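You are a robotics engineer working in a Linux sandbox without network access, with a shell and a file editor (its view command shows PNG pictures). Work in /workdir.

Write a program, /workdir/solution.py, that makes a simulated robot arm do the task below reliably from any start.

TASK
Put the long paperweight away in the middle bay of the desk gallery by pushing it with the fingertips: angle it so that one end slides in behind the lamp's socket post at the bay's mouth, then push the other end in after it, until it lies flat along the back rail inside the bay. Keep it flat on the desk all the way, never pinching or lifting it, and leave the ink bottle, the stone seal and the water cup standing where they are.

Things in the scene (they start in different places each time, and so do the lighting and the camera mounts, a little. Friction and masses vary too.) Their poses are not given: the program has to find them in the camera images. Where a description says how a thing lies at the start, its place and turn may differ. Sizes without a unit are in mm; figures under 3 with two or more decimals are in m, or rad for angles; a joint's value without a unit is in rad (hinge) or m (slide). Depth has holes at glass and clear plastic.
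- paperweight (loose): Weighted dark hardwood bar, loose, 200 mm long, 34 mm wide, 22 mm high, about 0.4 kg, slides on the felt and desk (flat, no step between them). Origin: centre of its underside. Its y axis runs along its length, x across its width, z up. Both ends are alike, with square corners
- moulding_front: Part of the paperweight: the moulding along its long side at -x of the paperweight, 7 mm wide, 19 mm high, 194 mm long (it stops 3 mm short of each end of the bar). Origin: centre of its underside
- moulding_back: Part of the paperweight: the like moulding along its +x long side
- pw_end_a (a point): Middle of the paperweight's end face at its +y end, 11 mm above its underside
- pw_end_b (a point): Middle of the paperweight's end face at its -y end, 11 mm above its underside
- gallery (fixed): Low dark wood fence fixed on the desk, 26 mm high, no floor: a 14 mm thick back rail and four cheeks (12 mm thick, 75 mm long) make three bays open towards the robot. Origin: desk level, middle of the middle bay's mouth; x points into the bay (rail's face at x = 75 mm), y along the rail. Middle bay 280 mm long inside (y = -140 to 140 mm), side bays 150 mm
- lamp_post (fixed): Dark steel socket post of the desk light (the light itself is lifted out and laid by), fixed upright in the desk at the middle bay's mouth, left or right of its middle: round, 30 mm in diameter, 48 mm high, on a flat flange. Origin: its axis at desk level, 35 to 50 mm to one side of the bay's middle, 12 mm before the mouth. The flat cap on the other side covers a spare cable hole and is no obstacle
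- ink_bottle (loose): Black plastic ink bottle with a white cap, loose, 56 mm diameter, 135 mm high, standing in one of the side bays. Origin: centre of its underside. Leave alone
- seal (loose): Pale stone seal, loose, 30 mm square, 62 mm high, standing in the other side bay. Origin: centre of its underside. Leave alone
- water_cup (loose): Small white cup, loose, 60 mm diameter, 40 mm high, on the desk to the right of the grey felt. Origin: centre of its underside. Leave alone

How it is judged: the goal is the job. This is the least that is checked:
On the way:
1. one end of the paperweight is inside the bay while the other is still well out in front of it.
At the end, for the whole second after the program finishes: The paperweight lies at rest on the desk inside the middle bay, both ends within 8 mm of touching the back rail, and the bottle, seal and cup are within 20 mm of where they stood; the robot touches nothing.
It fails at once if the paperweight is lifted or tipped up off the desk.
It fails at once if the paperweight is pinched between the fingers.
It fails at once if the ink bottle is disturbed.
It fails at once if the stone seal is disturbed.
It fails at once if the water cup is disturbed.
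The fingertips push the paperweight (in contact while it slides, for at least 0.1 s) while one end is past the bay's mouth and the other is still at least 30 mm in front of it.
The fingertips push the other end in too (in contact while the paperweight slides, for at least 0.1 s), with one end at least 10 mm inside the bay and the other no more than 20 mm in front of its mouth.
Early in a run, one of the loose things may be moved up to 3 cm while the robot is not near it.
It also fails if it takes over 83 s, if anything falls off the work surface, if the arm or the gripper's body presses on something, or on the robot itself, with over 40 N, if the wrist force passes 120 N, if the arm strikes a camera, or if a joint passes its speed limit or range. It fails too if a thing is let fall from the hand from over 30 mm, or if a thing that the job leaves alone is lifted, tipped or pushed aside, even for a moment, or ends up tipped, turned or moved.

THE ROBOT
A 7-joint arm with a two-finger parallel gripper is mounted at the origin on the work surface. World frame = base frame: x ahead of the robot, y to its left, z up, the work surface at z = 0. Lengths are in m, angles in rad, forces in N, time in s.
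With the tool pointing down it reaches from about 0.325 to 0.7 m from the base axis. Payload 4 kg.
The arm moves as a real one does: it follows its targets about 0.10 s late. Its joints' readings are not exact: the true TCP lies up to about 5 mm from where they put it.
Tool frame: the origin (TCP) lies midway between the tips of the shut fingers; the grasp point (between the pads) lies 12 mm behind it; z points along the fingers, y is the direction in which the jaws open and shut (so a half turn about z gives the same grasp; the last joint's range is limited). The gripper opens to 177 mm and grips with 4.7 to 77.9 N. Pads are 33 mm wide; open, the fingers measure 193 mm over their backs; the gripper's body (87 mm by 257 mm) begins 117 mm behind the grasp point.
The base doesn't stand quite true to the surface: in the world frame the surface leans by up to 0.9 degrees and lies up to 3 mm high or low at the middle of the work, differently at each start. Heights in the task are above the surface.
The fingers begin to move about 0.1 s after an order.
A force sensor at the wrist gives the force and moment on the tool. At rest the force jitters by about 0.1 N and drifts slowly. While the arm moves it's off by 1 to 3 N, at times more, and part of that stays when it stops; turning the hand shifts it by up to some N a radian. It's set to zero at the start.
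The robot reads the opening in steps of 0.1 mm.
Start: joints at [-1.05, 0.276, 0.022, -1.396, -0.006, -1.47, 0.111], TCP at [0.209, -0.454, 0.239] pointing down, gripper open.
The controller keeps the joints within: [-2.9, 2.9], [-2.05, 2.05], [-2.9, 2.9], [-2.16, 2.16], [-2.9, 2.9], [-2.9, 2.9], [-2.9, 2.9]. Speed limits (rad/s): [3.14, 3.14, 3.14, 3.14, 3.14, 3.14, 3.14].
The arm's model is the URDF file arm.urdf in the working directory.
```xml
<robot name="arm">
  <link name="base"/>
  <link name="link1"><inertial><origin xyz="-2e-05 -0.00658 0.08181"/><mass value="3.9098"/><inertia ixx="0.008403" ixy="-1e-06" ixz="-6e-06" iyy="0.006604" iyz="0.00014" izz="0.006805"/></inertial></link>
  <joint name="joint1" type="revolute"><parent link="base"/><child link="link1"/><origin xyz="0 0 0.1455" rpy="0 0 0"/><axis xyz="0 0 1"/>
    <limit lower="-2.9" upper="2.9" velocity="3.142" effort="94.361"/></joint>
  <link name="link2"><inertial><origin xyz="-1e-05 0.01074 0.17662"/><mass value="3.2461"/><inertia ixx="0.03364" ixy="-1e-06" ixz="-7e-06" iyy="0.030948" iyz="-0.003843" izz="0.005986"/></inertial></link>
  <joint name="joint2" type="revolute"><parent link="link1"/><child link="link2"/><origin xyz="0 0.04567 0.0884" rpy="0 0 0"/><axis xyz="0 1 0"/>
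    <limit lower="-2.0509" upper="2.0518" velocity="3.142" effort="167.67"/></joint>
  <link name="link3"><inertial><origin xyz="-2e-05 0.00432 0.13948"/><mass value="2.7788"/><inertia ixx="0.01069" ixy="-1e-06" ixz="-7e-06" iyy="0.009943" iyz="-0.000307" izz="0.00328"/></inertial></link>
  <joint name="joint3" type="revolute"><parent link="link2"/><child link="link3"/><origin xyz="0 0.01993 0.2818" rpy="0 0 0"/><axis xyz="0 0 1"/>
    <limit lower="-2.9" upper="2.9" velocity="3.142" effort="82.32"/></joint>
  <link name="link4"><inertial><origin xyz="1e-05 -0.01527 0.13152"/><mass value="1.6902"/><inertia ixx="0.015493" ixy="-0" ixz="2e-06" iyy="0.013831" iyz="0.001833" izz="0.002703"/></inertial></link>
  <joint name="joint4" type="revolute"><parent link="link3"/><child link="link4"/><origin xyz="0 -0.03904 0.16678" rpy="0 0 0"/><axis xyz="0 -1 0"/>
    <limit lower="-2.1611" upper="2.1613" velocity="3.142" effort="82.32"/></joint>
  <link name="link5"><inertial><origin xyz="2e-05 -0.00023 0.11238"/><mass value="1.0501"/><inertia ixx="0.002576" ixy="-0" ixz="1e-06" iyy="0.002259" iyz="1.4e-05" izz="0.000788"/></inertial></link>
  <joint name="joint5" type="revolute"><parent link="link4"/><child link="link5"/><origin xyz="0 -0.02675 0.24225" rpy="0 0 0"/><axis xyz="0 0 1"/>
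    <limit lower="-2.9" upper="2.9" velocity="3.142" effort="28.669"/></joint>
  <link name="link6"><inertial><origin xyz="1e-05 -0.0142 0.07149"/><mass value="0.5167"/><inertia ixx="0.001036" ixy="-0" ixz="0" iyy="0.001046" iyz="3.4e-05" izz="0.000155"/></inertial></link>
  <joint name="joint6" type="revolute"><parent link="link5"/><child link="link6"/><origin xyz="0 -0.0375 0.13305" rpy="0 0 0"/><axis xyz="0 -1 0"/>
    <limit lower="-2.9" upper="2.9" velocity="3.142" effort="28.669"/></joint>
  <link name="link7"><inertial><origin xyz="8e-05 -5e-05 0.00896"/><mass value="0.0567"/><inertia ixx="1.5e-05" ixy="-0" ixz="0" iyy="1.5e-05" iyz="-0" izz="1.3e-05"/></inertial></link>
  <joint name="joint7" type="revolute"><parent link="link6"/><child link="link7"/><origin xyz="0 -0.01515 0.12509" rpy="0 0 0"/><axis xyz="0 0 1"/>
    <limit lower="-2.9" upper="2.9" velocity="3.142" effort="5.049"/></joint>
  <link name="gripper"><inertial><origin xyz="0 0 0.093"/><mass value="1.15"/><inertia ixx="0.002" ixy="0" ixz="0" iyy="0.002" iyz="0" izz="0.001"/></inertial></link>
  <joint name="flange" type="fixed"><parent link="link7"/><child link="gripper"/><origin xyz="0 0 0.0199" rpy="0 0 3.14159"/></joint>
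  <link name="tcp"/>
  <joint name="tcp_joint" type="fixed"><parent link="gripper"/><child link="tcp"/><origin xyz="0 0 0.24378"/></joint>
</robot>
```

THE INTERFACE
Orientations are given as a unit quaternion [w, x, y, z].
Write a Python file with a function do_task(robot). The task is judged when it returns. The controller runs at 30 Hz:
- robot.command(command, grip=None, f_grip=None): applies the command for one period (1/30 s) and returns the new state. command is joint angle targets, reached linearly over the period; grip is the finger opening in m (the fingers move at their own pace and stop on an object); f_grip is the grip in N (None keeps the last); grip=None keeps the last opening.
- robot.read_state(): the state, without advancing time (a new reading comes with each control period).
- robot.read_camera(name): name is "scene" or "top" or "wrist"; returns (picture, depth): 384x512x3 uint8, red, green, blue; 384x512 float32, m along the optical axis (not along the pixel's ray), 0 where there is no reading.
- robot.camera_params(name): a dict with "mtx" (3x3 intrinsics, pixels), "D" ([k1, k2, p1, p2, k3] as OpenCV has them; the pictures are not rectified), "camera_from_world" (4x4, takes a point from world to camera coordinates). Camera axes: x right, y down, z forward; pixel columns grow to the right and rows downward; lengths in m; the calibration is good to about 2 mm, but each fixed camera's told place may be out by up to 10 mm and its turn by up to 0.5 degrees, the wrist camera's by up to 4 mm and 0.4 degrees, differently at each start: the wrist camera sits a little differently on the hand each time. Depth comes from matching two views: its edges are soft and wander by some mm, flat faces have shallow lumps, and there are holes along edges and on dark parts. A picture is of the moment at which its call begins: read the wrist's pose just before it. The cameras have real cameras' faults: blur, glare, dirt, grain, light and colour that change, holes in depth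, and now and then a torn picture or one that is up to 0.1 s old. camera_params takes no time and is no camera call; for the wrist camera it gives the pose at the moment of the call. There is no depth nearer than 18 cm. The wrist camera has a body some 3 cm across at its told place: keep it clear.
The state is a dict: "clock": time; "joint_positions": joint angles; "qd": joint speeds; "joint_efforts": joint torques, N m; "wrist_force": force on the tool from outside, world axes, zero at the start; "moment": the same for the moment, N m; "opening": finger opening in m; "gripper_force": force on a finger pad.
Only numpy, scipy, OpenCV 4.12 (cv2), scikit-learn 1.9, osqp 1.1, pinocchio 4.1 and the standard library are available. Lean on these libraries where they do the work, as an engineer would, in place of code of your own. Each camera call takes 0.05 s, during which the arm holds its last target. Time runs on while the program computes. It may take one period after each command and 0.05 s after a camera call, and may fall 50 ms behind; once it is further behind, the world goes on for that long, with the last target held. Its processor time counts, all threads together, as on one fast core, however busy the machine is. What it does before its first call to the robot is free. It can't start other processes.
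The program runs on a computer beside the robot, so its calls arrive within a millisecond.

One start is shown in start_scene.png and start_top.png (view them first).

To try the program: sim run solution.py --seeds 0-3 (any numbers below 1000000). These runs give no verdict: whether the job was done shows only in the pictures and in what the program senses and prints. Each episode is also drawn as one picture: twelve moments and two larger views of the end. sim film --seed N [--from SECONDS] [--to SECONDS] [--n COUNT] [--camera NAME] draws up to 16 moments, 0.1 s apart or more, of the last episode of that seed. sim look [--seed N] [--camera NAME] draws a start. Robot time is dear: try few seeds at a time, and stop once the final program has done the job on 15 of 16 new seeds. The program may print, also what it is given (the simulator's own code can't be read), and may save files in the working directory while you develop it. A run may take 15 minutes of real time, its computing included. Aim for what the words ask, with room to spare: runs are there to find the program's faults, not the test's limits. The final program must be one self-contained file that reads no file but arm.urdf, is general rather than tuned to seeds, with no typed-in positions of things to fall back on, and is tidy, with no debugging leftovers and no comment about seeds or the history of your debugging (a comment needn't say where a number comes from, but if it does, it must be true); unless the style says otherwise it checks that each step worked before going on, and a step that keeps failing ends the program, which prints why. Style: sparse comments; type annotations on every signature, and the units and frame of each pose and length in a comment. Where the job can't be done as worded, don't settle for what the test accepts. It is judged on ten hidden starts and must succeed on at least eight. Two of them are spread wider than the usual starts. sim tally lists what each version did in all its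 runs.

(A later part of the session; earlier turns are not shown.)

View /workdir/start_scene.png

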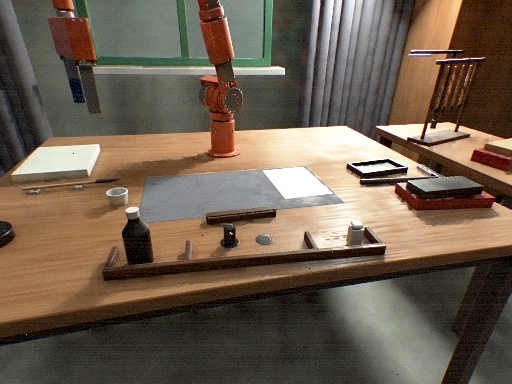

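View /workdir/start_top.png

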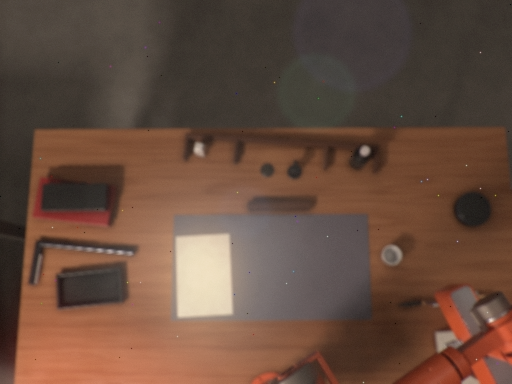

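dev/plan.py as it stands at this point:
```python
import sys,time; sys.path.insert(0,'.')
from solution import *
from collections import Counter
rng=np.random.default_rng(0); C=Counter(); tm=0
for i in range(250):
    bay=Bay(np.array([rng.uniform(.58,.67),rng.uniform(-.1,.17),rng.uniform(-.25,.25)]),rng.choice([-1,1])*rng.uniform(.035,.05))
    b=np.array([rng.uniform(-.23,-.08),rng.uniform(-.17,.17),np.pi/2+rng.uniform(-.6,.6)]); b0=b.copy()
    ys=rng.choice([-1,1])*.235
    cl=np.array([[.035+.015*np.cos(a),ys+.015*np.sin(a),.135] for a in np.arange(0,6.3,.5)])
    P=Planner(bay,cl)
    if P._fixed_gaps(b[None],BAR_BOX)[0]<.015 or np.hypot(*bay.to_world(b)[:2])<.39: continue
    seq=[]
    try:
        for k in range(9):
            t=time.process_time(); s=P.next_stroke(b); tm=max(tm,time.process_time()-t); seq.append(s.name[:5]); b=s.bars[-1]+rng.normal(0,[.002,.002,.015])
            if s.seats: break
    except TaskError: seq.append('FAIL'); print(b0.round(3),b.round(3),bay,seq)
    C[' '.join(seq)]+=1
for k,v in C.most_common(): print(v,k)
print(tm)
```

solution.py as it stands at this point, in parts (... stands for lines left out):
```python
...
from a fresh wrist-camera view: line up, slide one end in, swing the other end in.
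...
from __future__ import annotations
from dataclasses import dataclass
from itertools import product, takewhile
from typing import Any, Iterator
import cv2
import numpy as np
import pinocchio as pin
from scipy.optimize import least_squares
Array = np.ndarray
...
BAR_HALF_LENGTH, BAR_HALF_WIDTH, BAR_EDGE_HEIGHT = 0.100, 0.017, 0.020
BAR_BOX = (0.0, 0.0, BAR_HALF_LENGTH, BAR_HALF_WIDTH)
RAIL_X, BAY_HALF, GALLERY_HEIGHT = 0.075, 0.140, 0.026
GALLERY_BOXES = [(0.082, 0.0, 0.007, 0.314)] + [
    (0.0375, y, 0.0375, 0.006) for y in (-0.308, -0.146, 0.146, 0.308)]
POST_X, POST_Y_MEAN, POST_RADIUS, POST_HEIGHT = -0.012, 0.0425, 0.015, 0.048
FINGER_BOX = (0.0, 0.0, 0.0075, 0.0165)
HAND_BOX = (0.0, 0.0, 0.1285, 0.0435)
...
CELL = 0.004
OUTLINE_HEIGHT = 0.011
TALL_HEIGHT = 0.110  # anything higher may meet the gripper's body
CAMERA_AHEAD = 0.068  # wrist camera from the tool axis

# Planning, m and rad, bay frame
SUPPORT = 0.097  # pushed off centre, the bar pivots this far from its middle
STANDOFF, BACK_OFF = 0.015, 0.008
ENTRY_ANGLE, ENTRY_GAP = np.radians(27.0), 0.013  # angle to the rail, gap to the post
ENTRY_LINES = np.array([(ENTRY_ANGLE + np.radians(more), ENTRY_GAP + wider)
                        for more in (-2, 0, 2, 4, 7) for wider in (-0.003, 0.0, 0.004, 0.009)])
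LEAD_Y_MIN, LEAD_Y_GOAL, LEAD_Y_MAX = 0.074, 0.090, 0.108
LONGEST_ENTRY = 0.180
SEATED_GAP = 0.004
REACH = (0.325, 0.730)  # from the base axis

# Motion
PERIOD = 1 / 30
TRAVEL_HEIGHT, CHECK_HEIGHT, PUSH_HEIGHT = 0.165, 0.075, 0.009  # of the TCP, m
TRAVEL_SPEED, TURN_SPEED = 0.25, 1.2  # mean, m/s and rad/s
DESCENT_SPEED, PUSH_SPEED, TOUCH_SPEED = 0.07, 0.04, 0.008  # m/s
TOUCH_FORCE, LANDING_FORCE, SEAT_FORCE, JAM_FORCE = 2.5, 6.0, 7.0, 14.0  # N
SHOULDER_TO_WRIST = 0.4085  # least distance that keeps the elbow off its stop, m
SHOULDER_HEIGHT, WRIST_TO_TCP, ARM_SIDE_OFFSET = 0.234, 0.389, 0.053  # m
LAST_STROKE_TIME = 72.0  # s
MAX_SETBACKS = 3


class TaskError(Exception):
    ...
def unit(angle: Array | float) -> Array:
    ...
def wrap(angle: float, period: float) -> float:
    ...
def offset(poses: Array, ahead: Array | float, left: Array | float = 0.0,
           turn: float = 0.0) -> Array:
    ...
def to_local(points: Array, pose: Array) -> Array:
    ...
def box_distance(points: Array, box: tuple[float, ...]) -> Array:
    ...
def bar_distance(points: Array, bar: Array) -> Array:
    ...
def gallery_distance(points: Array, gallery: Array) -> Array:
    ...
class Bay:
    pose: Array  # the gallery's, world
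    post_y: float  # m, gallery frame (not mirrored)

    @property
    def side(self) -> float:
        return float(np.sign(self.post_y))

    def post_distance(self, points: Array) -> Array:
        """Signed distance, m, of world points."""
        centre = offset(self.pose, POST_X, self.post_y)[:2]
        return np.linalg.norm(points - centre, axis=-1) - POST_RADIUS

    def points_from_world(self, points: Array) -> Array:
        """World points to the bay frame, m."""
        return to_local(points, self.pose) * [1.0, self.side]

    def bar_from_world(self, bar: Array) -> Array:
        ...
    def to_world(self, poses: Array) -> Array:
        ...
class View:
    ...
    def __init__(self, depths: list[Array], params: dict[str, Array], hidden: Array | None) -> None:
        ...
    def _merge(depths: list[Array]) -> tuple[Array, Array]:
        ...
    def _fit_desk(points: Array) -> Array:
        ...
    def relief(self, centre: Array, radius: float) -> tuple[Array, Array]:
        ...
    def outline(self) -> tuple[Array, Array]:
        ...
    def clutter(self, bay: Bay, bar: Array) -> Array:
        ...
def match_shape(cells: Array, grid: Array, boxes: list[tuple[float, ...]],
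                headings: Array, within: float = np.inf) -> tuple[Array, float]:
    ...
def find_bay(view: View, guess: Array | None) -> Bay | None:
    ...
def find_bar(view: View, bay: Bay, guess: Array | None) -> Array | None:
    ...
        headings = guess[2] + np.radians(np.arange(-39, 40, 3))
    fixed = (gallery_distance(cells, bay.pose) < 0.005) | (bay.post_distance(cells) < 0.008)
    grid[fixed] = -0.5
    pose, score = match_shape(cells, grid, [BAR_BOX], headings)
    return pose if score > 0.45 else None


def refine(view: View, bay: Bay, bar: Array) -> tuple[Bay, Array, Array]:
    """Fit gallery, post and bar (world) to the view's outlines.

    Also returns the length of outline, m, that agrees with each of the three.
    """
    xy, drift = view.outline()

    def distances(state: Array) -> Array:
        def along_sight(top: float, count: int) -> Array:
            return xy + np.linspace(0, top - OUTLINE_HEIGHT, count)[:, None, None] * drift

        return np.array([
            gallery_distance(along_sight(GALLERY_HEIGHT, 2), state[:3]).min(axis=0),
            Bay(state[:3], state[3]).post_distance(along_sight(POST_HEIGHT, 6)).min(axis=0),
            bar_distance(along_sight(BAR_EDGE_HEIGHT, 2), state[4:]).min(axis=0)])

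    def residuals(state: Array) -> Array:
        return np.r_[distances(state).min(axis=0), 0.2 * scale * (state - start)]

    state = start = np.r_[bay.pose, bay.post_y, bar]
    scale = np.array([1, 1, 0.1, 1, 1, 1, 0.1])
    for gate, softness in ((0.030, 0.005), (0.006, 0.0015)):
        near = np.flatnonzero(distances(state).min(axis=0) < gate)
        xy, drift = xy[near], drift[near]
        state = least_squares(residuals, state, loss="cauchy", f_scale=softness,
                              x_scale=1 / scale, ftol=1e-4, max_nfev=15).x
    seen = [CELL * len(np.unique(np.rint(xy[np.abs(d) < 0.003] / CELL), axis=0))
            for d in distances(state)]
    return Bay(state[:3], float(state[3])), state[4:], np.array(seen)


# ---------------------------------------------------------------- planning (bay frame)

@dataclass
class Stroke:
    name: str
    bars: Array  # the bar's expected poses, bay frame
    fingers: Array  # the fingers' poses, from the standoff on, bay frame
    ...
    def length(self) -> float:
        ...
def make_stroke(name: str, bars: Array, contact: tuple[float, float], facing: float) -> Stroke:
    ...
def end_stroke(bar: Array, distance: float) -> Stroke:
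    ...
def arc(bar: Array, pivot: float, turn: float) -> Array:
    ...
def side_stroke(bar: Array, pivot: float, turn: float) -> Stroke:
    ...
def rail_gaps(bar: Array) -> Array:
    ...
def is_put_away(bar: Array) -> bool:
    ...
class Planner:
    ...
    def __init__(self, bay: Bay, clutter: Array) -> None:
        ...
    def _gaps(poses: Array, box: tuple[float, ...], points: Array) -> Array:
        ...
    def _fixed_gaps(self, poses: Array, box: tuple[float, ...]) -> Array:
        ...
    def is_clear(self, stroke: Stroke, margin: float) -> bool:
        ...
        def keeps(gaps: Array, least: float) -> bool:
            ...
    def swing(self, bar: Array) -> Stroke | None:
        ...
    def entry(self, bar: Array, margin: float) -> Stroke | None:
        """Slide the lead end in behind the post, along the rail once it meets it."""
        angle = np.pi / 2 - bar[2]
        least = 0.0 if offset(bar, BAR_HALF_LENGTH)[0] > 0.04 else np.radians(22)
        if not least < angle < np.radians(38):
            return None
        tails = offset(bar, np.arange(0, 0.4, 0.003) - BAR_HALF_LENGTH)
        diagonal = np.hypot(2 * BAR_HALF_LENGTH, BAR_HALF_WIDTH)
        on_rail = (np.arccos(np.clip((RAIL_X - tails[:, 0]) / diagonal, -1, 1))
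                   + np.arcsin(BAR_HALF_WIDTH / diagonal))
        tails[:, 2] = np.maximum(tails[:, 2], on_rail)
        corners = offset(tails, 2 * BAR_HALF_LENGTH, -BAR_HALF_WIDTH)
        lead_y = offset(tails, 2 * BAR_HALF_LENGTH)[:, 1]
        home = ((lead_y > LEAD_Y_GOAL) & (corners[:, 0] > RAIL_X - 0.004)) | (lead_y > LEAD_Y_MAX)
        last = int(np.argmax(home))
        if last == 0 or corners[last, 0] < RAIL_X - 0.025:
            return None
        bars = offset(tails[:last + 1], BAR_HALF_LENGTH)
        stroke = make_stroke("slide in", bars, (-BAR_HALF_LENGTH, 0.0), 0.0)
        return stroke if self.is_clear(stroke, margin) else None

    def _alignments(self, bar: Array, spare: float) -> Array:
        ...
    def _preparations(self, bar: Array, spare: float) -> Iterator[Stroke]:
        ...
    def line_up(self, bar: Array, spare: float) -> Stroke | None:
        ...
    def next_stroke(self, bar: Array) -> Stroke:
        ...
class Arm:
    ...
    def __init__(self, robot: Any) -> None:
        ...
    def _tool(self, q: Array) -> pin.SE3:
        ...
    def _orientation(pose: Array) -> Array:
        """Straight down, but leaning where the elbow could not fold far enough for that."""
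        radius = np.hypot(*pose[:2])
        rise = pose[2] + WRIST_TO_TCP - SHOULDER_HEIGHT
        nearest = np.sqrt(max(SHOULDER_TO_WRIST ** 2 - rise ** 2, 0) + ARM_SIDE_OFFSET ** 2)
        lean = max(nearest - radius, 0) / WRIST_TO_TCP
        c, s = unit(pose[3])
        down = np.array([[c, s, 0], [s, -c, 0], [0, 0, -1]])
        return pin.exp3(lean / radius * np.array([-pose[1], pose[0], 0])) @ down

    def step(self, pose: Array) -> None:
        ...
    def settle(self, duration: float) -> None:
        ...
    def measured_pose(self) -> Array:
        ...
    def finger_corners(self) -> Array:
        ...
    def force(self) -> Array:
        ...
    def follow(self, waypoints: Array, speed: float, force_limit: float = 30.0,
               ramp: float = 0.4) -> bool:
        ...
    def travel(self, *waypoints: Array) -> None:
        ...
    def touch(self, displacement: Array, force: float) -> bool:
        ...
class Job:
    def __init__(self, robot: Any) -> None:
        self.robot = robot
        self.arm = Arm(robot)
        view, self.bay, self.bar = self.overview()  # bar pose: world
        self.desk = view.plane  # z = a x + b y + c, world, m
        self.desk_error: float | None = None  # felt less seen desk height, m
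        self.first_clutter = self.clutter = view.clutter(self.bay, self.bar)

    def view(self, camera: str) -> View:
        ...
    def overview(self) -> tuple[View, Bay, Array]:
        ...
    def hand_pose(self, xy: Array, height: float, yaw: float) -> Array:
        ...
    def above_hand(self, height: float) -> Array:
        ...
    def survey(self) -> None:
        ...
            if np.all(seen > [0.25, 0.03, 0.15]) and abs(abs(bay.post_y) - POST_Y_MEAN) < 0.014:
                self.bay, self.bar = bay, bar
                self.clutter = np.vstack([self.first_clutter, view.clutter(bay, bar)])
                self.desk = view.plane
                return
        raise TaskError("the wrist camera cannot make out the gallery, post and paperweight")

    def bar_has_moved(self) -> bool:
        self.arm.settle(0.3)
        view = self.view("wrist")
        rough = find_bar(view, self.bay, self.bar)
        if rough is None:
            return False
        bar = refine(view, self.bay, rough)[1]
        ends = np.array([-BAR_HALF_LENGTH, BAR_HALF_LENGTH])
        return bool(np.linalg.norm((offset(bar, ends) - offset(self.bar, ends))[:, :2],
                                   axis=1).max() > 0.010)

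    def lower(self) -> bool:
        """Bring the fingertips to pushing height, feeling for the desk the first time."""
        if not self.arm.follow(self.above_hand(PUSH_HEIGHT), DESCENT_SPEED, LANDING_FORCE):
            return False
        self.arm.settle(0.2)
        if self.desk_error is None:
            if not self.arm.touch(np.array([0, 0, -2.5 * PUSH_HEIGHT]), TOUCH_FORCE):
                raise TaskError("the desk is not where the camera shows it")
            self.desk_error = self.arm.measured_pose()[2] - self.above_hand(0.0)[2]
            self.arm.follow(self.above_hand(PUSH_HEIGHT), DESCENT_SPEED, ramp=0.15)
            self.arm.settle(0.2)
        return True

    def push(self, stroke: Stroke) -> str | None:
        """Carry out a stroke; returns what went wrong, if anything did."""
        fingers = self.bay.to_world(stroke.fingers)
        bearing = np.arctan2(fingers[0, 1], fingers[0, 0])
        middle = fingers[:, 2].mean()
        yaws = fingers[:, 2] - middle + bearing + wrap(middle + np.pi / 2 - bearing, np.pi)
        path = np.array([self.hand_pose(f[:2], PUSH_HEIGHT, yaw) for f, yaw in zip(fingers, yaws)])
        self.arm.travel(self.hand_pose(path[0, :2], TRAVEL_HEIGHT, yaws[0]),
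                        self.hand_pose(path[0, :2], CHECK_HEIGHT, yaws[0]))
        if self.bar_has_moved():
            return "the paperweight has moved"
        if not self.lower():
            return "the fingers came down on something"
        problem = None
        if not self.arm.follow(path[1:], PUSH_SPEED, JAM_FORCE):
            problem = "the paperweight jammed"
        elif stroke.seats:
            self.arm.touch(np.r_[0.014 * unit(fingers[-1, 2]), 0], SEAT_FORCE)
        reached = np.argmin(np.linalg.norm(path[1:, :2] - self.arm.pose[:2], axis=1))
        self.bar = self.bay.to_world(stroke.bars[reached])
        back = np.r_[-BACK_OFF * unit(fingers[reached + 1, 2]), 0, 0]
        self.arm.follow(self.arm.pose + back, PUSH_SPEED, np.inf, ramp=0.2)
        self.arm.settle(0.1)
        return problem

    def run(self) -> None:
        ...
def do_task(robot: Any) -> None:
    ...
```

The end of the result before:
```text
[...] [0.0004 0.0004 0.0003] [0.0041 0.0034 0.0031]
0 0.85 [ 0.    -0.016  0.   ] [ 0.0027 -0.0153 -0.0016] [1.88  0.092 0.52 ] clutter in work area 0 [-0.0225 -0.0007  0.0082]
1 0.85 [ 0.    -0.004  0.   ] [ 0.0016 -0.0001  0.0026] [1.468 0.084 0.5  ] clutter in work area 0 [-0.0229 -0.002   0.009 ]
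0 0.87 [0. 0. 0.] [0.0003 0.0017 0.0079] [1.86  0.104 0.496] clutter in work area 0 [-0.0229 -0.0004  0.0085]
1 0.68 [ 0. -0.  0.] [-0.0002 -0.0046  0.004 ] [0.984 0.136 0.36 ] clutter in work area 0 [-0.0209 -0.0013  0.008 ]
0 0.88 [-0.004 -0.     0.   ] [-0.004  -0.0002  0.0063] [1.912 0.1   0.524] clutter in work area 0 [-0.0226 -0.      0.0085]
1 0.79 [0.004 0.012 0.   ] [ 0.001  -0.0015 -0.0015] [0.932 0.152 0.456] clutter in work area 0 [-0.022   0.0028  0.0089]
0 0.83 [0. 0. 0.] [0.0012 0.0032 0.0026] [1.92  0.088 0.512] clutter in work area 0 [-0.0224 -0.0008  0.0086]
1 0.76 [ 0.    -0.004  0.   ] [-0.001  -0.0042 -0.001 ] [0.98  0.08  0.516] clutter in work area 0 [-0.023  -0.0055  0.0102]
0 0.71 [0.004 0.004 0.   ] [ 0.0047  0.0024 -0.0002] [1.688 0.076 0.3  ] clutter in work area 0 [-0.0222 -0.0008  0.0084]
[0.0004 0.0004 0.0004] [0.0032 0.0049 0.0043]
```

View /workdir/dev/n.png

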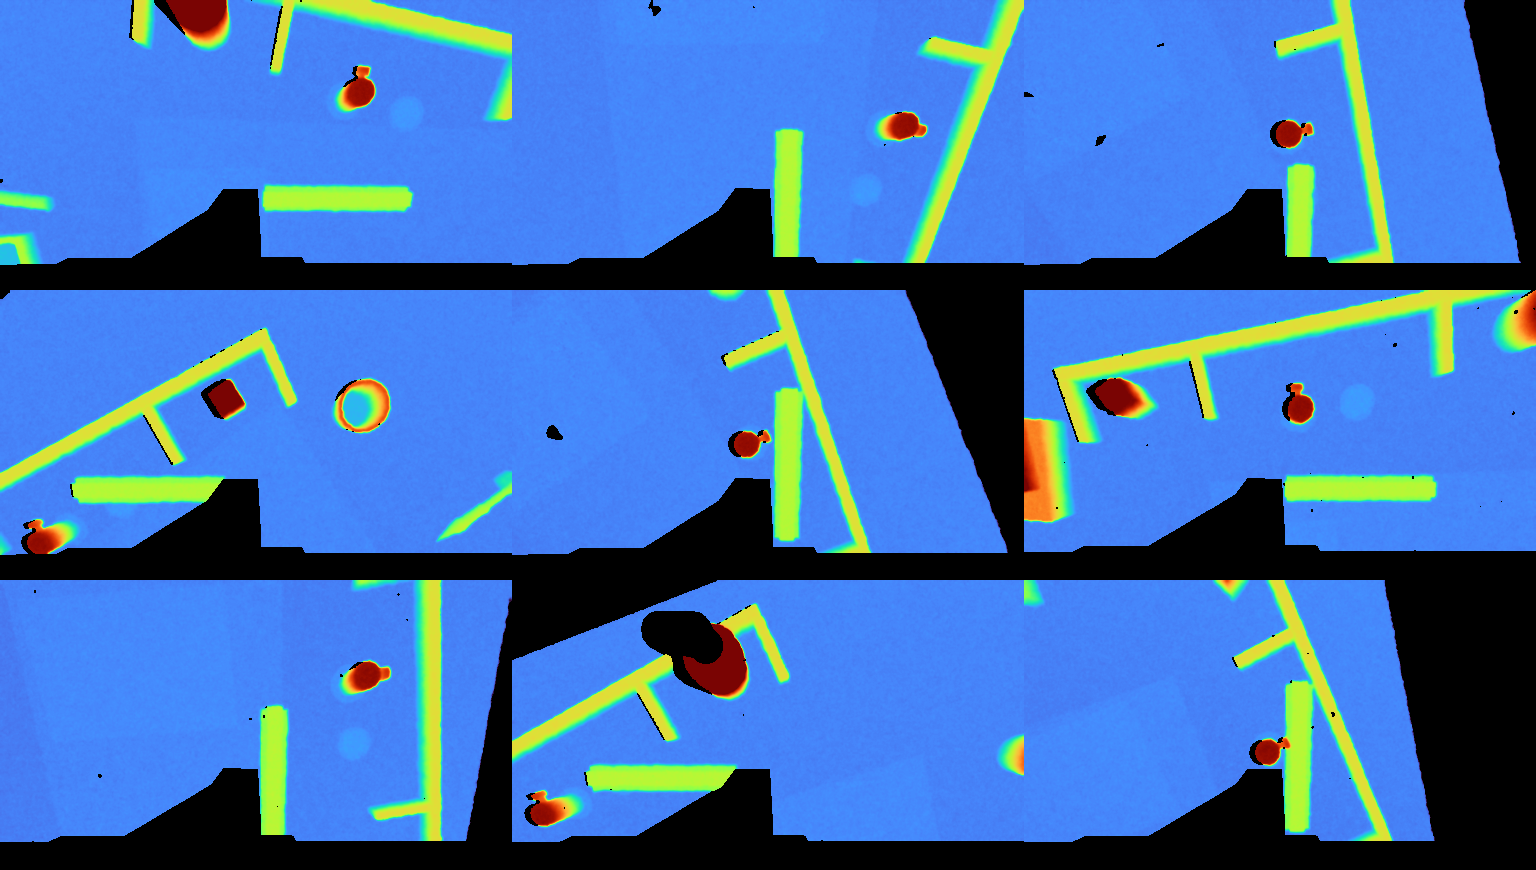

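```bash
cd /workdir; python3 - <<'E'
s=open('solution.py').read()
def rep(a,b):
    global s
    assert s.count(a)==1,a
    s=s.replace(a,b)
rep('''    def post_distance(self, points: Array) -> Array:
        """Signed distance, m, of world points."""
        centre = offset(self.pose, POST_X, self.post_y)[:2]
        return np.linalg.norm(points - centre, axis=-1) - POST_RADIUS
''','''    @property
    def post(self) -> Array:
        """The post's axis, world, m."""
        return offset(self.pose, POST_X, self.post_y)[:2]

    def post_distance(self, points: Array) -> Array:
        """Signed distance, m, of world points."""
        return np.linalg.norm(points - self.post, axis=-1) - POST_RADIUS
''')
rep('''def wrap(''','''def rotation_2d(angle: float) -> Array:
    return np.column_stack([unit(angle), unit(angle + np.pi / 2)])


def wrap(''')
rep('''def refine(''','''def has_moved(view: View, bay: Bay, bar: Array) -> bool:
    """Whether the view shows desk where the bar (world) should be, or the bar beside it."""
    cells, grid = view.relief(bar[:2], 0.15)
    distance = bar_distance(cells, bar)
    free = (gallery_distance(cells, bay.pose) > 0.025) & (bay.post_distance(cells) > 0.04)
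    missing = (distance < -0.008) & (grid < -0.5)
    stray = (distance > 0.014) & (distance < 0.03) & free & (grid > 0.5)
    return int(np.sum(missing | stray)) > 8


def refine(''')
a=s.index('    def bar_has_moved'); b=s.index('    def lower')
s=s[:a]+s[b:]
rep('''# ---------------------------------------------------------------- planning''','''class MountError:
    """The wrist camera's sideways mounting error, learnt from the post as the hand turns."""

    def __init__(self) -> None:
        self.information = 0.1 * np.eye(2)
        self.evidence = np.zeros(2)

    def learn(self, yaw_a: float, yaw_b: float, drift: Array) -> None:
        """`drift` is how far (world, m) the post seemed to move from yaw a to yaw b."""
        if np.linalg.norm(drift) < 0.012:
            change = rotation_2d(yaw_b) - rotation_2d(yaw_a)
            self.information += change.T @ change
            self.evidence += change.T @ drift

    def at(self, yaw: float) -> Array:
        """Seen less true place (world, m) of things viewed at this yaw of the hand."""
        return rotation_2d(yaw) @ np.linalg.solve(self.information, self.evidence)


# ---------------------------------------------------------------- planning''')
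rep('''        self.first_clutter =''','''        self.mount = MountError()
        self.first_clutter =''')
rep('''    def lower(self) -> bool:
        """Bring the fingertips to pushing height, feeling for the desk the first time."""
        if not self.arm.follow(self.above_hand(PUSH_HEIGHT), DESCENT_SPEED, LANDING_FORCE):
            return False
        self.arm.settle(0.2)
''','''    def bar_is_still_there(self, survey_yaw: float) -> bool:
        """Look once more from just above the start of a stroke."""
        self.arm.settle(0.25)
        view, yaw = self.view("wrist"), self.arm.pose[3]
        bay, _, seen = refine(view, self.bay, self.bar)
        if seen[0] > 0.25 and seen[1] > 0.06:
            self.mount.learn(survey_yaw, yaw, bay.post - self.bay.post)
        drift = self.mount.at(yaw) - self.mount.at(survey_yaw)
        return not has_moved(view, bay, self.bar + np.r_[drift, 0])

    def lower(self, xy: Array) -> bool:
        """Bring the fingertips to pushing height at world `xy`, feeling for the desk once."""
        way = np.array([self.hand_pose(xy, height, self.arm.pose[3])
                        for height in (GALLERY_HEIGHT + 0.02, PUSH_HEIGHT)])
        if not self.arm.follow(way, DESCENT_SPEED, LANDING_FORCE):
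            return False
        self.arm.settle(0.15)
''')
a=s.index('        path = np.array([self.hand_pose(f[:2]'); b=s.index('        problem = None')
s=s[:a]+'''        survey_yaw = self.arm.pose[3]
        self.arm.travel(self.hand_pose(fingers[0, :2], TRAVEL_HEIGHT, yaws[0]),
                        self.hand_pose(fingers[0, :2], CHECK_HEIGHT, yaws[0]))
        if not self.bar_is_still_there(survey_yaw):
            return "the paperweight has moved"
        places = fingers[:, :2] - self.mount.at(survey_yaw)
        if not self.lower(places[0]):
            return "the fingers came down on something"
        path = np.array([self.hand_pose(xy, PUSH_HEIGHT, yaw) for xy, yaw in zip(places, yaws)])
'''+s[b:]
rep("TRAVEL_SPEED, TURN_SPEED = 0.25, 1.2  # mean, m/s and rad/s","TRAVEL_SPEED, TURN_SPEED = 0.30, 1.5  # m/s, rad/s")
rep("0.07, 0.04, 0.008","0.07, 0.045, 0.008")
open('solution.py','w').write(s)
E
python3 - <<'E'
import sys,pickle; sys.path.insert(0,'.')
from solution import *
for f in ('dev/r_16682211.pkl','dev/r_16664651.pkl'):
  L=pickle.load(open(f,'rb'))
  for c,ds,p,h,bay,bar in L['views'][2::2]:
    v=View(ds,p,h[0]); bay=Bay(*bay)
    print(has_moved(v,bay,bar),[[int(has_moved(v,bay,offset(bar,*(d*unit(a))))) for a in np.arange(4)*np.pi/2] for d in (.012,.02,.03)])
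E
cat solution.py dev/tail.py > dev/logged.py; sim run dev/logged.py --seeds 2-5
```

```text
False [[1, 0, 0, 1], [1, 1, 0, 1], [1, 1, 1, 1]]
False [[0, 1, 0, 0], [1, 1, 0, 1], [1, 1, 1, 1]]
False [[0, 1, 0, 0], [1, 1, 0, 1], [1, 1, 0, 1]]
False [[0, 0, 0, 1], [0, 1, 1, 1], [1, 1, 1, 1]]
False [[0, 1, 0, 0], [1, 1, 0, 1], [1, 1, 1, 1]]
False [[0, 1, 0, 1], [1, 1, 1, 1], [1, 1, 1, 1]]
False [[0, 1, 0, 1], [1, 1, 0, 1], [1, 1, 1, 1]]
False [[0, 0, 0, 1], [0, 1, 1, 1], [0, 1, 1, 1]]
False [[1, 1, 0, 0], [1, 1, 0, 1], [1, 1, 1, 1]]
seed 2: ran (42.18 s, 0.61 s of it while the program computed)
  peaks (forces smoothed over 0.04 s; joint_speed as a share of its limit): {'wrist_N': 8.46, 'joint_speed': 0.49}
  printed:
         fit [665.8  75.9  -7.5] 44.4 bar [-126.4  -11.2  -13.3] w [539.   81.4  95.8] [1848.   80.  472.]
      plan 3.7 shift lengthwise -> [-107.9  -89.1  -13.3]
         fit [666.1  75.4  -7.6] 44.2 bar [-125.9  -11.6  -13.4] w [539.7  80.5  95.8] [932. 120. 492.]
         maxF 5.4 medF [-0.3  0.   0.1] desk_err 1.9
    11.2 s, shift lengthwise: pushed
         fit [666.   76.6  -7.5] 45.0 bar [-108.6  -90.4  -13.4] w [546.5   1.1  95.9] [1840.  120.  484.]
      plan 13.1 angle -> [-35.  -99.2  27. ]
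         fit [670.8  72.9  -7.5] 45.1 bar [-109.3  -90.   -13.1] w [550.7  -2.1  95.6] [888. 152. 392.]
         maxF 2.4 medF [-0.5  0.9  0.5] desk_err 1.9
    20.2 s, angle: pushed
         fit [665.9  76.2  -7.5] 44.6 bar [ -32.5 -100.1   23.4] w [620.6 -18.8  59. ] [1904.   92.  532.]
      plan 22.5 slide in -> [16.4 12.7 23.4]
         fit [667.   77.8  -7.5] 45.8 bar [ -33.6 -102.7   23.9] w [620.2 -19.5  58.5] [1088.  144.  500.]
         maxF 2.8 medF [-0.2 -0.6  0.6] desk_err 1.9
    29.6 s, slide in: pushed
         fit [666.1  76.1  -7.5] 44.1 bar [16.9 14.4 23.8] w [684.8  88.2  58.7] [1864.   84.  544.]
      plan 31.6 swing in -> [53.   6.1  0. ]
         fit [668.5  73.6  -7.5] 43.6 bar [16.9 15.  23.7] w [687.2  86.2  58.8] [980.  76. 560.]
         maxF 8.9 medF [-0.3  0.4  0.3] desk_err 1.9
    38.3 s, swing in: pushed
         fit [665.9  76.4  -7.5] 43.4 bar [58.4  6.   0.1] w [724.5  74.7  82.4] [1672.   72.  304.]
    Done: the ends are -0.3 and -0.5 mm from the rail.
    /workdir/dev/r_16932948.pkl
seed 3: ran (43.06 s, 0.46 s of it while the program computed)
  peaks (forces smoothed over 0.04 s; joint_speed as a share of its limit): {'wrist_N': 8.36, 'joint_speed': 0.48}
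  printed:
         fit [635.7 145.8  -5.2] -46.6 bar [-131.1  -35.7  -11.4] w [508.4 193.2  73.4] [1768.  120.  508.]
      plan 4.0 shift lengthwise -> [-121.2  -84.7  -11.4]
         fit [636.6 145.3  -5.1] -46.1 bar [-130.9  -37.2  -11.9] w [509.5 194.   73. ] [820.  96. 440.]
         maxF 5.3 medF [-0.1 -0.   0.1] desk_err -1.0
    11.1 s, shift lengthwise: pushed
         fit [635.9 145.6  -5.3] -46.4 bar [-122.   -86.2  -11.3] w [ 522.3  242.6 -106.6] [1752.  116.  512.]
      plan 13.0 angle -> [-35.2 -98.1  27. ]
         fit [636.  144.1  -5.2] -46.1 bar [-122.4  -85.8  -11.1] w [ 521.9  240.7 -106.4] [784.  56. 496.]
         maxF 3.4 medF [-0.5 -0.1  1.1] desk_err -1.0
    20.0 s, angle: pushed
         fit [636.  145.7  -5.3] -46.5 bar [-35.1 -96.8  25.4] w [610.  245.4 -69.9] [1784.  128.  528.]
      plan 22.8 slide in -> [13.8  6.2 25.4]
         fit [636.6 144.5  -5.1] -45.6 bar [-34.3 -97.5  25.3] w [611.1 244.6 -69.8] [1096.  160.  568.]
         maxF 3.5 medF [-0.5  1.1 -0.3] desk_err -1.0
    29.8 s, slide in: pushed
         fit [635.1 145.8  -5.2] -47.0 bar [14.6  5.4 25.4] w [649.1 139.1 -69.8] [1832.   84.  532.]
      plan 31.7 swing in -> [53. -4.  0.]
         fit [636.6 143.7  -5.2] -47.0 bar [14.6  5.4 25.4] w [650.6 137.  -69.8] [776.   0. 368.]
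         maxF 8.9 medF [-0.7 -0.3 -0.4] desk_err -1.0
    39.2 s, swing in: pushed
         fit [635.4 146.1  -5.1] -46.6 bar [58.5 -3.7 -0. ] w [694.  144.5 -95.1] [1664.   88.  308.]
    Done: the ends are -0.5 and -0.4 mm from the rail.
    /workdir/dev/r_16932759.pkl
seed 4: ran (51.82 s, 1.05 s of it while the program computed)
  peaks (forces smoothed over 0.04 s; joint_speed as a share of its limit): {'wrist_N': 8.6, 'joint_speed': 0.49}
  printed:
         fit [641.5 -43.4  -7.4] 41.9 bar [-124.1   67.9  -13.5] w [527.1  39.8  96.2] [1804.   96.  500.]
      plan 3.9 shift lengthwise -> [-84.4 -97.4 -13.5]
         fit [642.3 -44.1  -7.3] 43.1 bar [-123.5   68.2  -13.2] w [528.5  39.4  95.9] [880. 160. 504.]
         maxF 6.2 medF [ 0.2 -0.   1.2] desk_err 3.2
    13.3 s, shift lengthwise: pushed
         fit [640.9 -42.8  -7.3] 43.1 bar [-83.7 -95.5 -13.9] w [ 545.7 -126.9   96.6] [1804.   96.  508.]
      plan 15.2 angle -> [-102.9  -98.2   -2.4]
         fit [641.6 -44.3  -7.4] 43.1 bar [-84.  -94.9 -14. ] w [ 546.1 -127.7   96.7] [628.   0. 312.]
         maxF 2.4 medF [-0.  1.  1.] desk_err 3.2
    20.6 s, angle: pushed
         fit [641.3 -43.2  -7.3] 42.9 bar [-104.7  -99.2   -2.7] w [ 524.8 -128.3   85.3] [1824.   96.  500.]
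      plan 23.2 angle -> [ -40.9 -112.9   27. ]
         fit [640.8 -44.2  -7.3] 43.3 bar [-105.1  -98.9   -2.7] w [ 524.1 -129.1   85.4] [952. 148. 360.]
         maxF 1.9 medF [ 0.4 -0.  -0.6] desk_err 3.2
    29.8 s, angle: pushed
         fit [640.9 -42.9  -7.3] 43.3 bar [ -39.7 -112.9   25.7] w [ 587.1 -149.8   57. ] [1796.  112.  552.]
      plan 32.1 slide in -> [15.   0.6 25.7]
         fit [641.  -43.8  -7.3] 43.0 bar [ -39.6 -112.3   25.8] w [ 587.4 -150.1   56.8] [1056.  164.  480.]
         maxF 2.1 medF [-0.3 -0.7  0.6] desk_err 3.2
    39.2 s, slide in: pushed
         fit [641.4 -43.6  -7.3] 42.3 bar [15.5  2.7 25.6] w [657.1 -42.8  57.1] [1820.   88.  528.]
      plan 41.2 swing in -> [53.  -6.8  0. ]
         fit [641.2 -44.7  -7.4] 43.5 bar [15.   3.1 25.5] w [656.4 -43.6  57.1] [924.  88. 552.]
         maxF 9.4 medF [-0.2  0.5  1.2] desk_err 3.2
    48.0 s, swing in: pushed
         fit [641.4 -43.2  -7.3] 42.7 bar [58.1 -6.7  0.1] w [698.3 -57.3  82.6] [1648.   80.  316.]
    Done: the ends are 0.0 and -0.3 mm from the rail.
    /workdir/dev/r_16953448.pkl
seed 5: ran (41.21 s, 0.64 s of it while the program computed)
  peaks (forces smoothed over 0.04 s; joint_speed as a share of its limit): {'wrist_N': 8.2, 'joint_speed': 0.48}
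  printed:
         fit [645.   47.8  -4. ] -45.1 bar [-119.7  -55.7   -3. ] w [529.5 111.6  83.1] [1788.  116.  496.]
      plan 3.8 shift lengthwise -> [-118.7  -75.7   -3. ]
         fit [645.7  47.9  -4. ] -45.3 bar [-119.6  -55.1   -3.3] w [530.2 111.2  82.8] [1324.   84.  424.]
         maxF 5.2 medF [-0.2  0.   0. ] desk_err 1.2
    10.1 s, shift lengthwise: pushed
         fit [645.1  47.5  -4. ] -45.0 bar [-118.8  -74.9   -3. ] w [531.8 130.4 -97. ] [1764.  108.  488.]
      plan 12.0 angle -> [-32.  -93.4  27. ]
         fit [643.8  50.8  -3.9] -45.0 bar [-119.3  -75.1   -3.1] w [529.9 133.8 -97. ] [764.   0. 428.]
         maxF 2.8 medF [ 0.3 -0.1 -0.2] desk_err 1.2
    19.0 s, angle: pushed
         fit [645.2  47.8  -4. ] -44.7 bar [-30.1 -93.7  26.6] w [621.6 143.3 -67.4] [1828.  120.  520.]
      plan 21.9 slide in -> [15.9  0.7 26. ]
         fit [645.5  49.1  -3.9] -44.2 bar [-29.  -92.9  26.6] w [623.  143.8 -67.3] [1304.  136.  540.]
         maxF 2.6 medF [-0.4  0.6  0.1] desk_err 1.2
    28.6 s, slide in: pushed
         fit [645.4  48.3  -3.9] -45.5 bar [16.2  0.2 26.4] w [661.5  47.  -67.6] [1816.   92.  540.]
      plan 30.5 swing in -> [53.  -9.9  0. ]
         fit [643.8  46.6  -4. ] -45.5 bar [15.9  0.2 26.4] w [659.6  45.3 -67.6] [520.  92. 312.]
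         maxF 7.7 medF [ 0.1  0.4 -0.1] desk_err 1.2
    37.3 s, swing in: pushed
         fit [645.6  48.   -4. ] -45.4 bar [ 58.7 -10.3  -0.1] w [704.9  54.3 -94. ] [1628.   88.  288.]
    Done: the ends are -0.8 and -0.6 mm from the rail.
    /workdir/dev/r_16929123.pkl
seed 2 drawn, picture: /workdir/pics/film_8_2.png
seed 3 drawn, picture: /workdir/pics/film_8_3.png
seed 4 drawn, picture: /workdir/pics/film_8_4.png
seed 5 drawn, picture: /workdir/pics/film_8_5.png
4 run
```

```bash
cd /workdir; python3 - <<'E'
s=open('solution.py').read()
def rep(a,b):
    global s
    assert s.count(a)==1,a
    s=s.replace(a,b)
rep("np.radians(27.0), 0.013","np.radians(29.0), 0.015")
rep("for more in (-2, 0, 2, 4, 7) for wider in (-0.003, 0.0, 0.004, 0.009)","for more in (-3, -1.5, 0, 2, 5) for wider in (-0.004, 0.0, 0.004, 0.008)")
rep("np.radians(22)","np.radians(23)")
rep("REACH = (0.325, 0.730)","REACH = (0.320, 0.770)")
rep("SHOULDER_TO_WRIST = 0.4085  # least distance that keeps the elbow off its stop, m","SHOULDER_TO_WRIST = np.array([0.4085, 0.790])  # m, with the elbow neither at its stop nor straight")
rep('''could not fold far enough for that''','''could not fold or stretch enough for that''')
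rep('''        nearest = np.sqrt(max(SHOULDER_TO_WRIST ** 2 - rise ** 2, 0) + ARM_SIDE_OFFSET ** 2)
        lean = max(nearest - radius, 0) / WRIST_TO_TCP
''','''        span = np.sqrt(np.maximum(SHOULDER_TO_WRIST ** 2 - rise ** 2, 0) + ARM_SIDE_OFFSET ** 2)
        lean = (np.clip(radius, *span) - radius) / WRIST_TO_TCP
''')
open('solution.py','w').write(s)
E
cat > dev/plan.py <<'E'
import sys,time; sys.path.insert(0,'.')
from solution import *
from collections import Counter
class Fake:
    def __init__(s): s.q=np.array([-1.05,0.276,0.022,-1.396,-0.006,-1.47,0.111]); s.t=0; s.v=0
    def read_state(s): return dict(joint_positions=s.q,wrist_force=np.zeros(3),clock=s.t)
    def command(s,q,**k): s.v=max(s.v,abs(q-s.q).max()*30); s.q=q; s.t+=1/30; return s.read_state()
class J(Job):
    def __init__(s,bay,bar): s.robot=Fake(); s.arm=Arm(s.robot); s.bay=bay; s.bar=bar; s.desk=np.zeros(3); s.desk_error=0.; s.mount=MountError()
    def view(s,c): s.robot.t+=.4; raise StopIteration
    def bar_is_still_there(s,y): s.robot.t+=.55; return True
rng=np.random.default_rng(1); C=Counter(); tm=0; T=[]; V=[]
ring=np.arange(0,6.3,.4)
for i in range(220):
    bay=Bay(np.array([rng.uniform(.56,.70),rng.uniform(-.1,.2),rng.uniform(-.26,.26)]),rng.choice([-1,1])*rng.uniform(.035,.05))
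    b=np.array([rng.uniform(-.22,-.085),rng.uniform(-.15,.15),np.pi/2+rng.uniform(-.5,.5)]); b0=b.copy()
    bot=np.array([.035,rng.choice([-1,1])*.235])+rng.uniform(-.02,.02,2)
    cup=bay.points_from_world(np.array([rng.uniform(.46,.52),rng.uniform(-.42,-.35)]))
    cl=np.vstack([np.c_[bot+.018*unit(ring),0*ring+.135],np.c_[bot+.03*unit(ring),0*ring+.06],np.c_[cup+.035*unit(ring),0*ring+.04]])
    P=Planner(bay,cl)
    if P._fixed_gaps(b[None],BAR_BOX)[0]<.015 or np.hypot(*bay.to_world(b)[:2])<.39: continue
    seq=[]; j=J(bay,bay.to_world(b))
    try:
        for k in range(9):
            j.bar=bay.to_world(b)
            try: j.survey()
            except StopIteration: pass
            t=time.process_time(); s=P.next_stroke(b); dt=time.process_time()-t; tm=max(tm,dt); j.robot.t+=dt; seq.append(s.name[:5]); j.push(s)
            b=s.bars[-1]+rng.normal(0,[.002,.002,.025 if s.name=='angle' else .007])
            if s.seats: break
        T.append(j.robot.t+3); V.append(j.robot.v)
    except TaskError as e: seq.append('FAIL'); print(e,b0.round(3),b.round(3),bay,cup.round(2),bot.round(3),seq)
    C[' '.join(seq)]+=1
for k,v in C.most_common(): print(v,k)
print(tm,np.percentile(T,[50,90,99,100]),max(V))
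E
OMP_NUM_THREADS=1 python3 dev/plan.py
python3 - <<'E'
import sys,pickle,glob; sys.path.insert(0,'.')
from solution import *
for f in glob.glob('dev/r_169*.pkl'):
  L=pickle.load(open(f,'rb')); c,ds,p,h,_,_=L['views'][0]; v=View(ds,p,None); bay=find_bay(v,None); bar=find_bar(v,bay,None); cl=v.clutter(bay,bar)
  cells,grid=v.relief(np.array([.545,0]),.6); sc=match_shape(cells,grid,GALLERY_BOXES,[bay.pose[2]])[1]
  cells,grid=v.relief(bar[:2],.2); sb=match_shape(cells,grid,[BAR_BOX],[bar[2]])[1]
  t=Planner(bay,cl).tall; print('top',round(sc,2),round(sb,2),len(t),t.min(0),t.max(0),((cl[:,0]<-.02)&(cl[:,0]>-.3)&(abs(cl[:,1])<.25)).sum())
  c,ds,p,h,_,_=L['views'][1]; w=View(ds,p,h); b2,br,_=refine(w,find_bay(w,bay.pose),find_bar(w,bay,bar)); t=Planner(b2,w.clutter(b2,br)).tall; print('  wrist',len(t),len(t) and (t.min(0),t.max(0)))
E
```

```text
92 shift angle slide swing
66 angle slide swing
31 angle angle slide swing
11 shift angle angle slide swing
8 angle shift slide swing
2 angle shift angle slide swing
1 angle angle angle slide swing
1 shift angle shift angle slide swing
1 angle angle shift slide swing
0.648184802000003 [42.44721843 47.18579912 55.8278757  62.63897206] 1.8654809055785138
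top 0.61 0.72 18 [0.024 0.216] [0.048 0.248] 0
  wrist 28 (array([0.024, 0.224]), array([0.064, 0.256]))
top 0.66 0.69 20 [-0.304 -0.432] [0.056 0.248] 0
  wrist 20 (array([0.032, 0.216]), array([0.056, 0.248]))
top 0.64 0.74 19 [-0.56   0.088] [0.048 0.248] 0
  wrist 37 (array([0.024, 0.216]), array([0.064, 0.264]))
top 0.61 0.74 19 [ 0.024 -0.256] [ 0.048 -0.224] 0
  wrist 28 (array([ 0.024, -0.256]), array([ 0.064, -0.224]))
```

```bash
cd /workdir; cat solution.py dev/tail.py > dev/logged.py; sim run dev/logged.py --seeds 6-8 | cut -c1-110; sed -n '/^# -* the job/,$p' solution.py; awk 'length>100' solution.py
```

```text
seed 6: ran (44.7 s, 0.7 s of it while the program computed)
  peaks (forces smoothed over 0.04 s; joint_speed as a share of its limit): {'wrist_N': 8.64, 'joint_speed': 0
  printed:
         fit [613.5  92.4  -2.1] -41.7 bar [-120.   -45.7  -13. ] w [495.2 142.4  74.9] [1824.  108.  500.]
      plan 3.7 angle -> [-168.   -44.6   15.6]
         fit [615.6  90.9  -2. ] -41.2 bar [-120.   -45.   -12.7] w [497.3 140.1  75.3] [880.  24. 172.]
         maxF 4.1 medF [-0.2  0.1  0.2] desk_err -2.2
    12.0 s, angle: pushed
         fit [613.9  92.4  -2.1] -41.2 bar [-171.5  -45.6   16. ] w [444.2 144.1 -76.1] [828. 108. 520.]
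      plan 14.8 angle -> [ -37.2 -101.2   29. ]
         fit [614.3  93.   -2.1] -40.4 bar [-171.5  -46.8   16. ] w [444.6 145.9 -76.1] [684. 124. 264.]
         maxF 3.1 medF [-1.  -0.3  0. ] desk_err -2.2
    22.8 s, angle: pushed
         fit [613.9  92.4  -2. ] -41.3 bar [ -37.  -101.    29.2] w [580.5 194.6 -62.9] [1848.  120.  536.]
      plan 25.1 slide in -> [15.5  3.5 26.3]
         fit [615.1  90.9  -2. ] -40.5 bar [ -36.7 -101.4   29.1] w [581.9 193.5 -63. ] [1052.  160.  580.]
         maxF 3.3 medF [-1.   0.9 -0. ] desk_err -2.2
    32.0 s, slide in: pushed
         fit [613.6  91.7  -2.1] -42.0 bar [16.3  2.8 26.6] w [629.8  88.3 -65.5] [1816.   84.  496.]
      plan 33.9 swing in -> [53.  -7.5  0. ]
         fit [614.2  93.   -2. ] -41.0 bar [16.5  3.1 26.7] w [630.6  89.3 -65.4] [512.  84. 328.]
         maxF 8.5 medF [-0.2 -0.9  0.1] desk_err -2.2
    40.7 s, swing in: pushed
         fit [613.9  92.2  -2.1] -42.2 bar [58.  -8.3  0.2] w [672.2  98.4 -91.9] [1652.   92.  296.]
    Done: the ends are 0.3 and -0.3 mm from the rail.
    /workdir/dev/r_17274973.pkl
seed 7: ran (19.59 s, 0.62 s of it while the program computed)
  peaks (forces smoothed over 0.04 s; joint_speed as a share of its limit): {'wrist_N': 5.58, 'joint_speed': 0
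  printed:
         fit [562.8  47.6  -4.7] 41.0 bar [-130.     0.1  -14.4] w [433.3  58.3  99.7] [1836.   88.  500.]
      plan 3.5 angle -> [-220.1   23.1   42.9]
         fit [563.8  43.6  -4.5] 42.6 bar [-130.    1.  -14.] w [434.3  54.9  99.4] [864.  96. 328.]
         maxF 5.7 medF [-0.1 -0.2  0. ] desk_err -1.2
    13.6 s, angle: pushed
         fit [563.1  48.2  -4.8] 41.6 bar [-220.9   22.3   42.7] w [344.8  88.8  42.5] [  0.  28. 556.]
         fit [563.3  47.5  -4.8] 41.0 bar [-221.6   22.2   42.7] w [344.3  88.2  42.5] [  0.  32. 524.]
         fit [563.3  47.9  -4.8] 41.3 bar [-221.3   22.2   42.5] w [344.7  88.6  42.6] [  0.  36. 524.]
    Stopped: the wrist camera cannot make out the gallery, post and paperweight.
    /workdir/dev/r_17239025.pkl
seed 8: ran (41.88 s, 0.51 s of it while the program computed)
  peaks (forces smoothed over 0.04 s; joint_speed as a share of its limit): {'wrist_N': 8.44, 'joint_speed': 0
  printed:
         fit [593.4  80.4   5.2] -45.0 bar [-135.  -44.   -7.] w [454.9 111.9  88.2] [1828.  116.  492.]
      plan 3.6 shift lengthwise -> [-130.7  -78.7   -7. ]
         fit [594.6  80.6   5.2] -45.1 bar [-135.2  -44.    -7.2] w [455.9 112.2  88.1] [972.  88. 424.]
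         maxF 7.4 medF [-0.2 -0.2  0.2] desk_err -1.5
    10.4 s, shift lengthwise: pushed
         fit [593.4  80.3   5.2] -44.8 bar [-129.8  -79.3   -7.1] w [457.  147.5 -91.9] [1808.  116.  484.]
      plan 12.3 angle -> [-37.  -97.2  29. ]
         fit [594.   77.5   5.2] -43.9 bar [-130.7  -78.7   -7.1] w [456.6 143.9 -91.9] [800.  56. 444.]
         maxF 3.1 medF [-0.6 -0.7 -0.9] desk_err -1.5
    19.4 s, angle: pushed
         fit [593.5  80.5   5.2] -44.8 bar [-38.2 -96.6  28.5] w [546.6 173.2 -56.3] [1836.  120.  580.]
      plan 22.4 slide in -> [13.5  1.7 27.7]
         fit [593.5  79.5   5.3] -43.5 bar [-37.6 -96.7  28.3] w [547.2 172.4 -56.4] [1052.  160.  572.]
         maxF 2.4 medF [-0.6  1.   0. ] desk_err -1.5
    29.2 s, slide in: pushed
         fit [593.8  80.7   5.3] -45.3 bar [14.3 -0.6 28.1] w [608.   82.6 -56.6] [1856.   72.  540.]
      plan 31.0 swing in -> [ 53. -12.   0.]
         fit [596.1  82.1   5.2] -45.3 bar [13.7 -1.1 28.4] w [609.6  84.5 -56.4] [528.  92. 320.]
         maxF 8.7 medF [-0.8  0.4 -0.4] desk_err -1.5
    37.9 s, swing in: pushed
         fit [594.3  80.5   5.3] -45.1 bar [ 58.4 -14.1  -0.1] w [651.1 100.  -84.8] [1664.   88.  292.]
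    Done: the ends are -0.6 and -0.3 mm from the rail.
    /workdir/dev/r_17274323.pkl
seed 6 drawn, picture: /workdir/pics/film_11_6.png
seed 7 drawn, picture: /workdir/pics/film_11_7.png
seed 8 drawn, picture: /workdir/pics/film_11_8.png
3 run
# ---------------------------------------------------------------- the job

class Job:
    def __init__(self, robot: Any) -> None:
        self.robot = robot
        self.arm = Arm(robot)
        view, self.bay, self.bar = self.overview()  # bar pose: world
        self.desk = view.plane  # z = a x + b y + c, world, m
        self.desk_error: float | None = None  # felt less seen desk height, m
        self.mount = MountError()
        self.first_clutter = self.clutter = view.clutter(self.bay, self.bar)

    def view(self, camera: str) -> View:
        params = self.robot.camera_params(camera)
        depths = [self.robot.read_camera(camera)[1] for _ in range(3)]
        return View(depths, params, self.arm.finger_corners() if camera == "wrist" else None)

    def overview(self) -> tuple[View, Bay, Array]:
        """Rough gallery and bar pose (world) from a fixed camera."""
        for camera in ("top", "top", "scene"):
            view = self.view(camera)
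            bay = find_bay(view, None)
            bar = find_bar(view, bay, None) if bay else None
            if bar is not None:
                return view, bay, bar
        raise TaskError("the fixed cameras do not show the gallery, post and paperweight")

    def hand_pose(self, xy: Array, height: float, yaw: float) -> Array:
        """Hand pose over world point `xy`, `height` m above the desk."""
        return np.r_[xy, self.desk @ np.r_[xy, 1.0] + (self.desk_error or 0.0) + height, yaw]

    def above_hand(self, height: float) -> Array:
        return self.hand_pose(self.arm.pose[:2], height, self.arm.pose[3])

    def survey(self) -> None:
        """Measure gallery, post and bar in one wrist view."""
        for shift in (0.0, 0.04, -0.04):
            bar = self.bay.bar_from_world(self.bar)
            rear = min(bar[0] - BAR_HALF_LENGTH * abs(np.cos(bar[2])), 0.0)
            eye_x = min(rear + 0.05, (rear + RAIL_X) / 2 - 0.045)
            spot = self.bay.to_world(np.array([eye_x - CAMERA_AHEAD, 0.6 * bar[1] + shift, 0.0]))
            self.arm.travel(self.above_hand(TRAVEL_HEIGHT),
                            self.hand_pose(spot[:2], TRAVEL_HEIGHT, spot[2]))
            self.arm.settle(0.35)
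            view = self.view("wrist")
            bay = find_bay(view, self.bay.pose) or self.bay
            rough = find_bar(view, bay, self.bar)
            if rough is None:
                rough = find_bar(view, bay, None)
            if rough is None:
                continue
            bay, bar, seen = refine(view, bay, rough)
            if np.all(seen > [0.25, 0.03, 0.15]) and abs(abs(bay.post_y) - POST_Y_MEAN) < 0.014:
                self.bay, self.bar = bay, bar
                self.clutter = np.vstack([self.first_clutter, view.clutter(bay, bar)])
                self.desk = view.plane
                return
        raise TaskError("the wrist camera cannot make out the gallery, post and paperweight")

    def bar_is_still_there(self, survey_yaw: float) -> bool:
        """Look once more from just above the start of a stroke."""
        self.arm.settle(0.25)
        view, yaw = self.view("wrist"), self.arm.pose[3]
        bay, _, seen = refine(view, self.bay, self.bar)
        if seen[0] > 0.25 and seen[1] > 0.06:
            self.mount.learn(survey_yaw, yaw, bay.post - self.bay.post)
        drift = self.mount.at(yaw) - self.mount.at(survey_yaw)
        return not has_moved(view, bay, self.bar + np.r_[drift, 0])

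    def lower(self, xy: Array) -> bool:
        """Bring the fingertips to pushing height at world `xy`, feeling for the desk once."""
        way = np.array([self.hand_pose(xy, height, self.arm.pose[3])
                        for height in (GALLERY_HEIGHT + 0.02, PUSH_HEIGHT)])
        if not self.arm.follow(way, DESCENT_SPEED, LANDING_FORCE):
            return False
        self.arm.settle(0.15)
        if self.desk_error is None:
            if not self.arm.touch(np.array([0, 0, -2.5 * PUSH_HEIGHT]), TOUCH_FORCE):
                raise TaskError("the desk is not where the camera shows it")
            self.desk_error = self.arm.measured_pose()[2] - self.above_hand(0.0)[2]
            self.arm.follow(self.above_hand(PUSH_HEIGHT), DESCENT_SPEED, ramp=0.15)
            self.arm.settle(0.2)
        return True

    def push(self, stroke: Stroke) -> str | None:
        """Carry out a stroke; returns what went wrong, if anything did."""
        fingers = self.bay.to_world(stroke.fingers)
        bearing = np.arctan2(fingers[0, 1], fingers[0, 0])
        middle = fingers[:, 2].mean()
        yaws = fingers[:, 2] - middle + bearing + wrap(middle + np.pi / 2 - bearing, np.pi)
        survey_yaw = self.arm.pose[3]
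        self.arm.travel(self.hand_pose(fingers[0, :2], TRAVEL_HEIGHT, yaws[0]),
                        self.hand_pose(fingers[0, :2], CHECK_HEIGHT, yaws[0]))
        if not self.bar_is_still_there(survey_yaw):
            return "the paperweight has moved"
        places = fingers[:, :2] - self.mount.at(survey_yaw)
        if not self.lower(places[0]):
            return "the fingers came down on something"
        path = np.array([self.hand_pose(xy, PUSH_HEIGHT, yaw) for xy, yaw in zip(places, yaws)])
        problem = None
        if not self.arm.follow(path[1:], PUSH_SPEED, JAM_FORCE):
            problem = "the paperweight jammed"
        elif stroke.seats:
            self.arm.touch(np.r_[0.014 * unit(fingers[-1, 2]), 0], SEAT_FORCE)
        reached = np.argmin(np.linalg.norm(path[1:, :2] - self.arm.pose[:2], axis=1))
        self.bar = self.bay.to_world(stroke.bars[reached])
        back = np.r_[-BACK_OFF * unit(fingers[reached + 1, 2]), 0, 0]
        self.arm.follow(self.arm.pose + back, PUSH_SPEED, np.inf, ramp=0.2)
        self.arm.settle(0.1)
        return problem

    def run(self) -> None:
        setbacks = 0
        while True:
            self.survey()
            bar = self.bay.bar_from_world(self.bar)
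            if is_put_away(bar):
                gaps = np.round(1000 * rail_gaps(bar), 1)
                print(f"Done: the ends are {gaps[0]} and {gaps[1]} mm from the rail.")
                return
            if self.arm.state["clock"] > LAST_STROKE_TIME:
                raise TaskError("no time is left for another stroke")
            stroke = Planner(self.bay, self.clutter).next_stroke(bar)
            problem = self.push(stroke)
            print(f"{self.arm.state['clock']:.1f} s, {stroke.name}: {problem or 'pushed'}")
            setbacks += problem is not None
            if setbacks > MAX_SETBACKS:
                raise TaskError(f"strokes keep failing, the last because {problem}")


def do_task(robot: Any) -> None:
    try:
        Job(robot).run()
    except TaskError as error:
        print(f"Stopped: {error}.")
```

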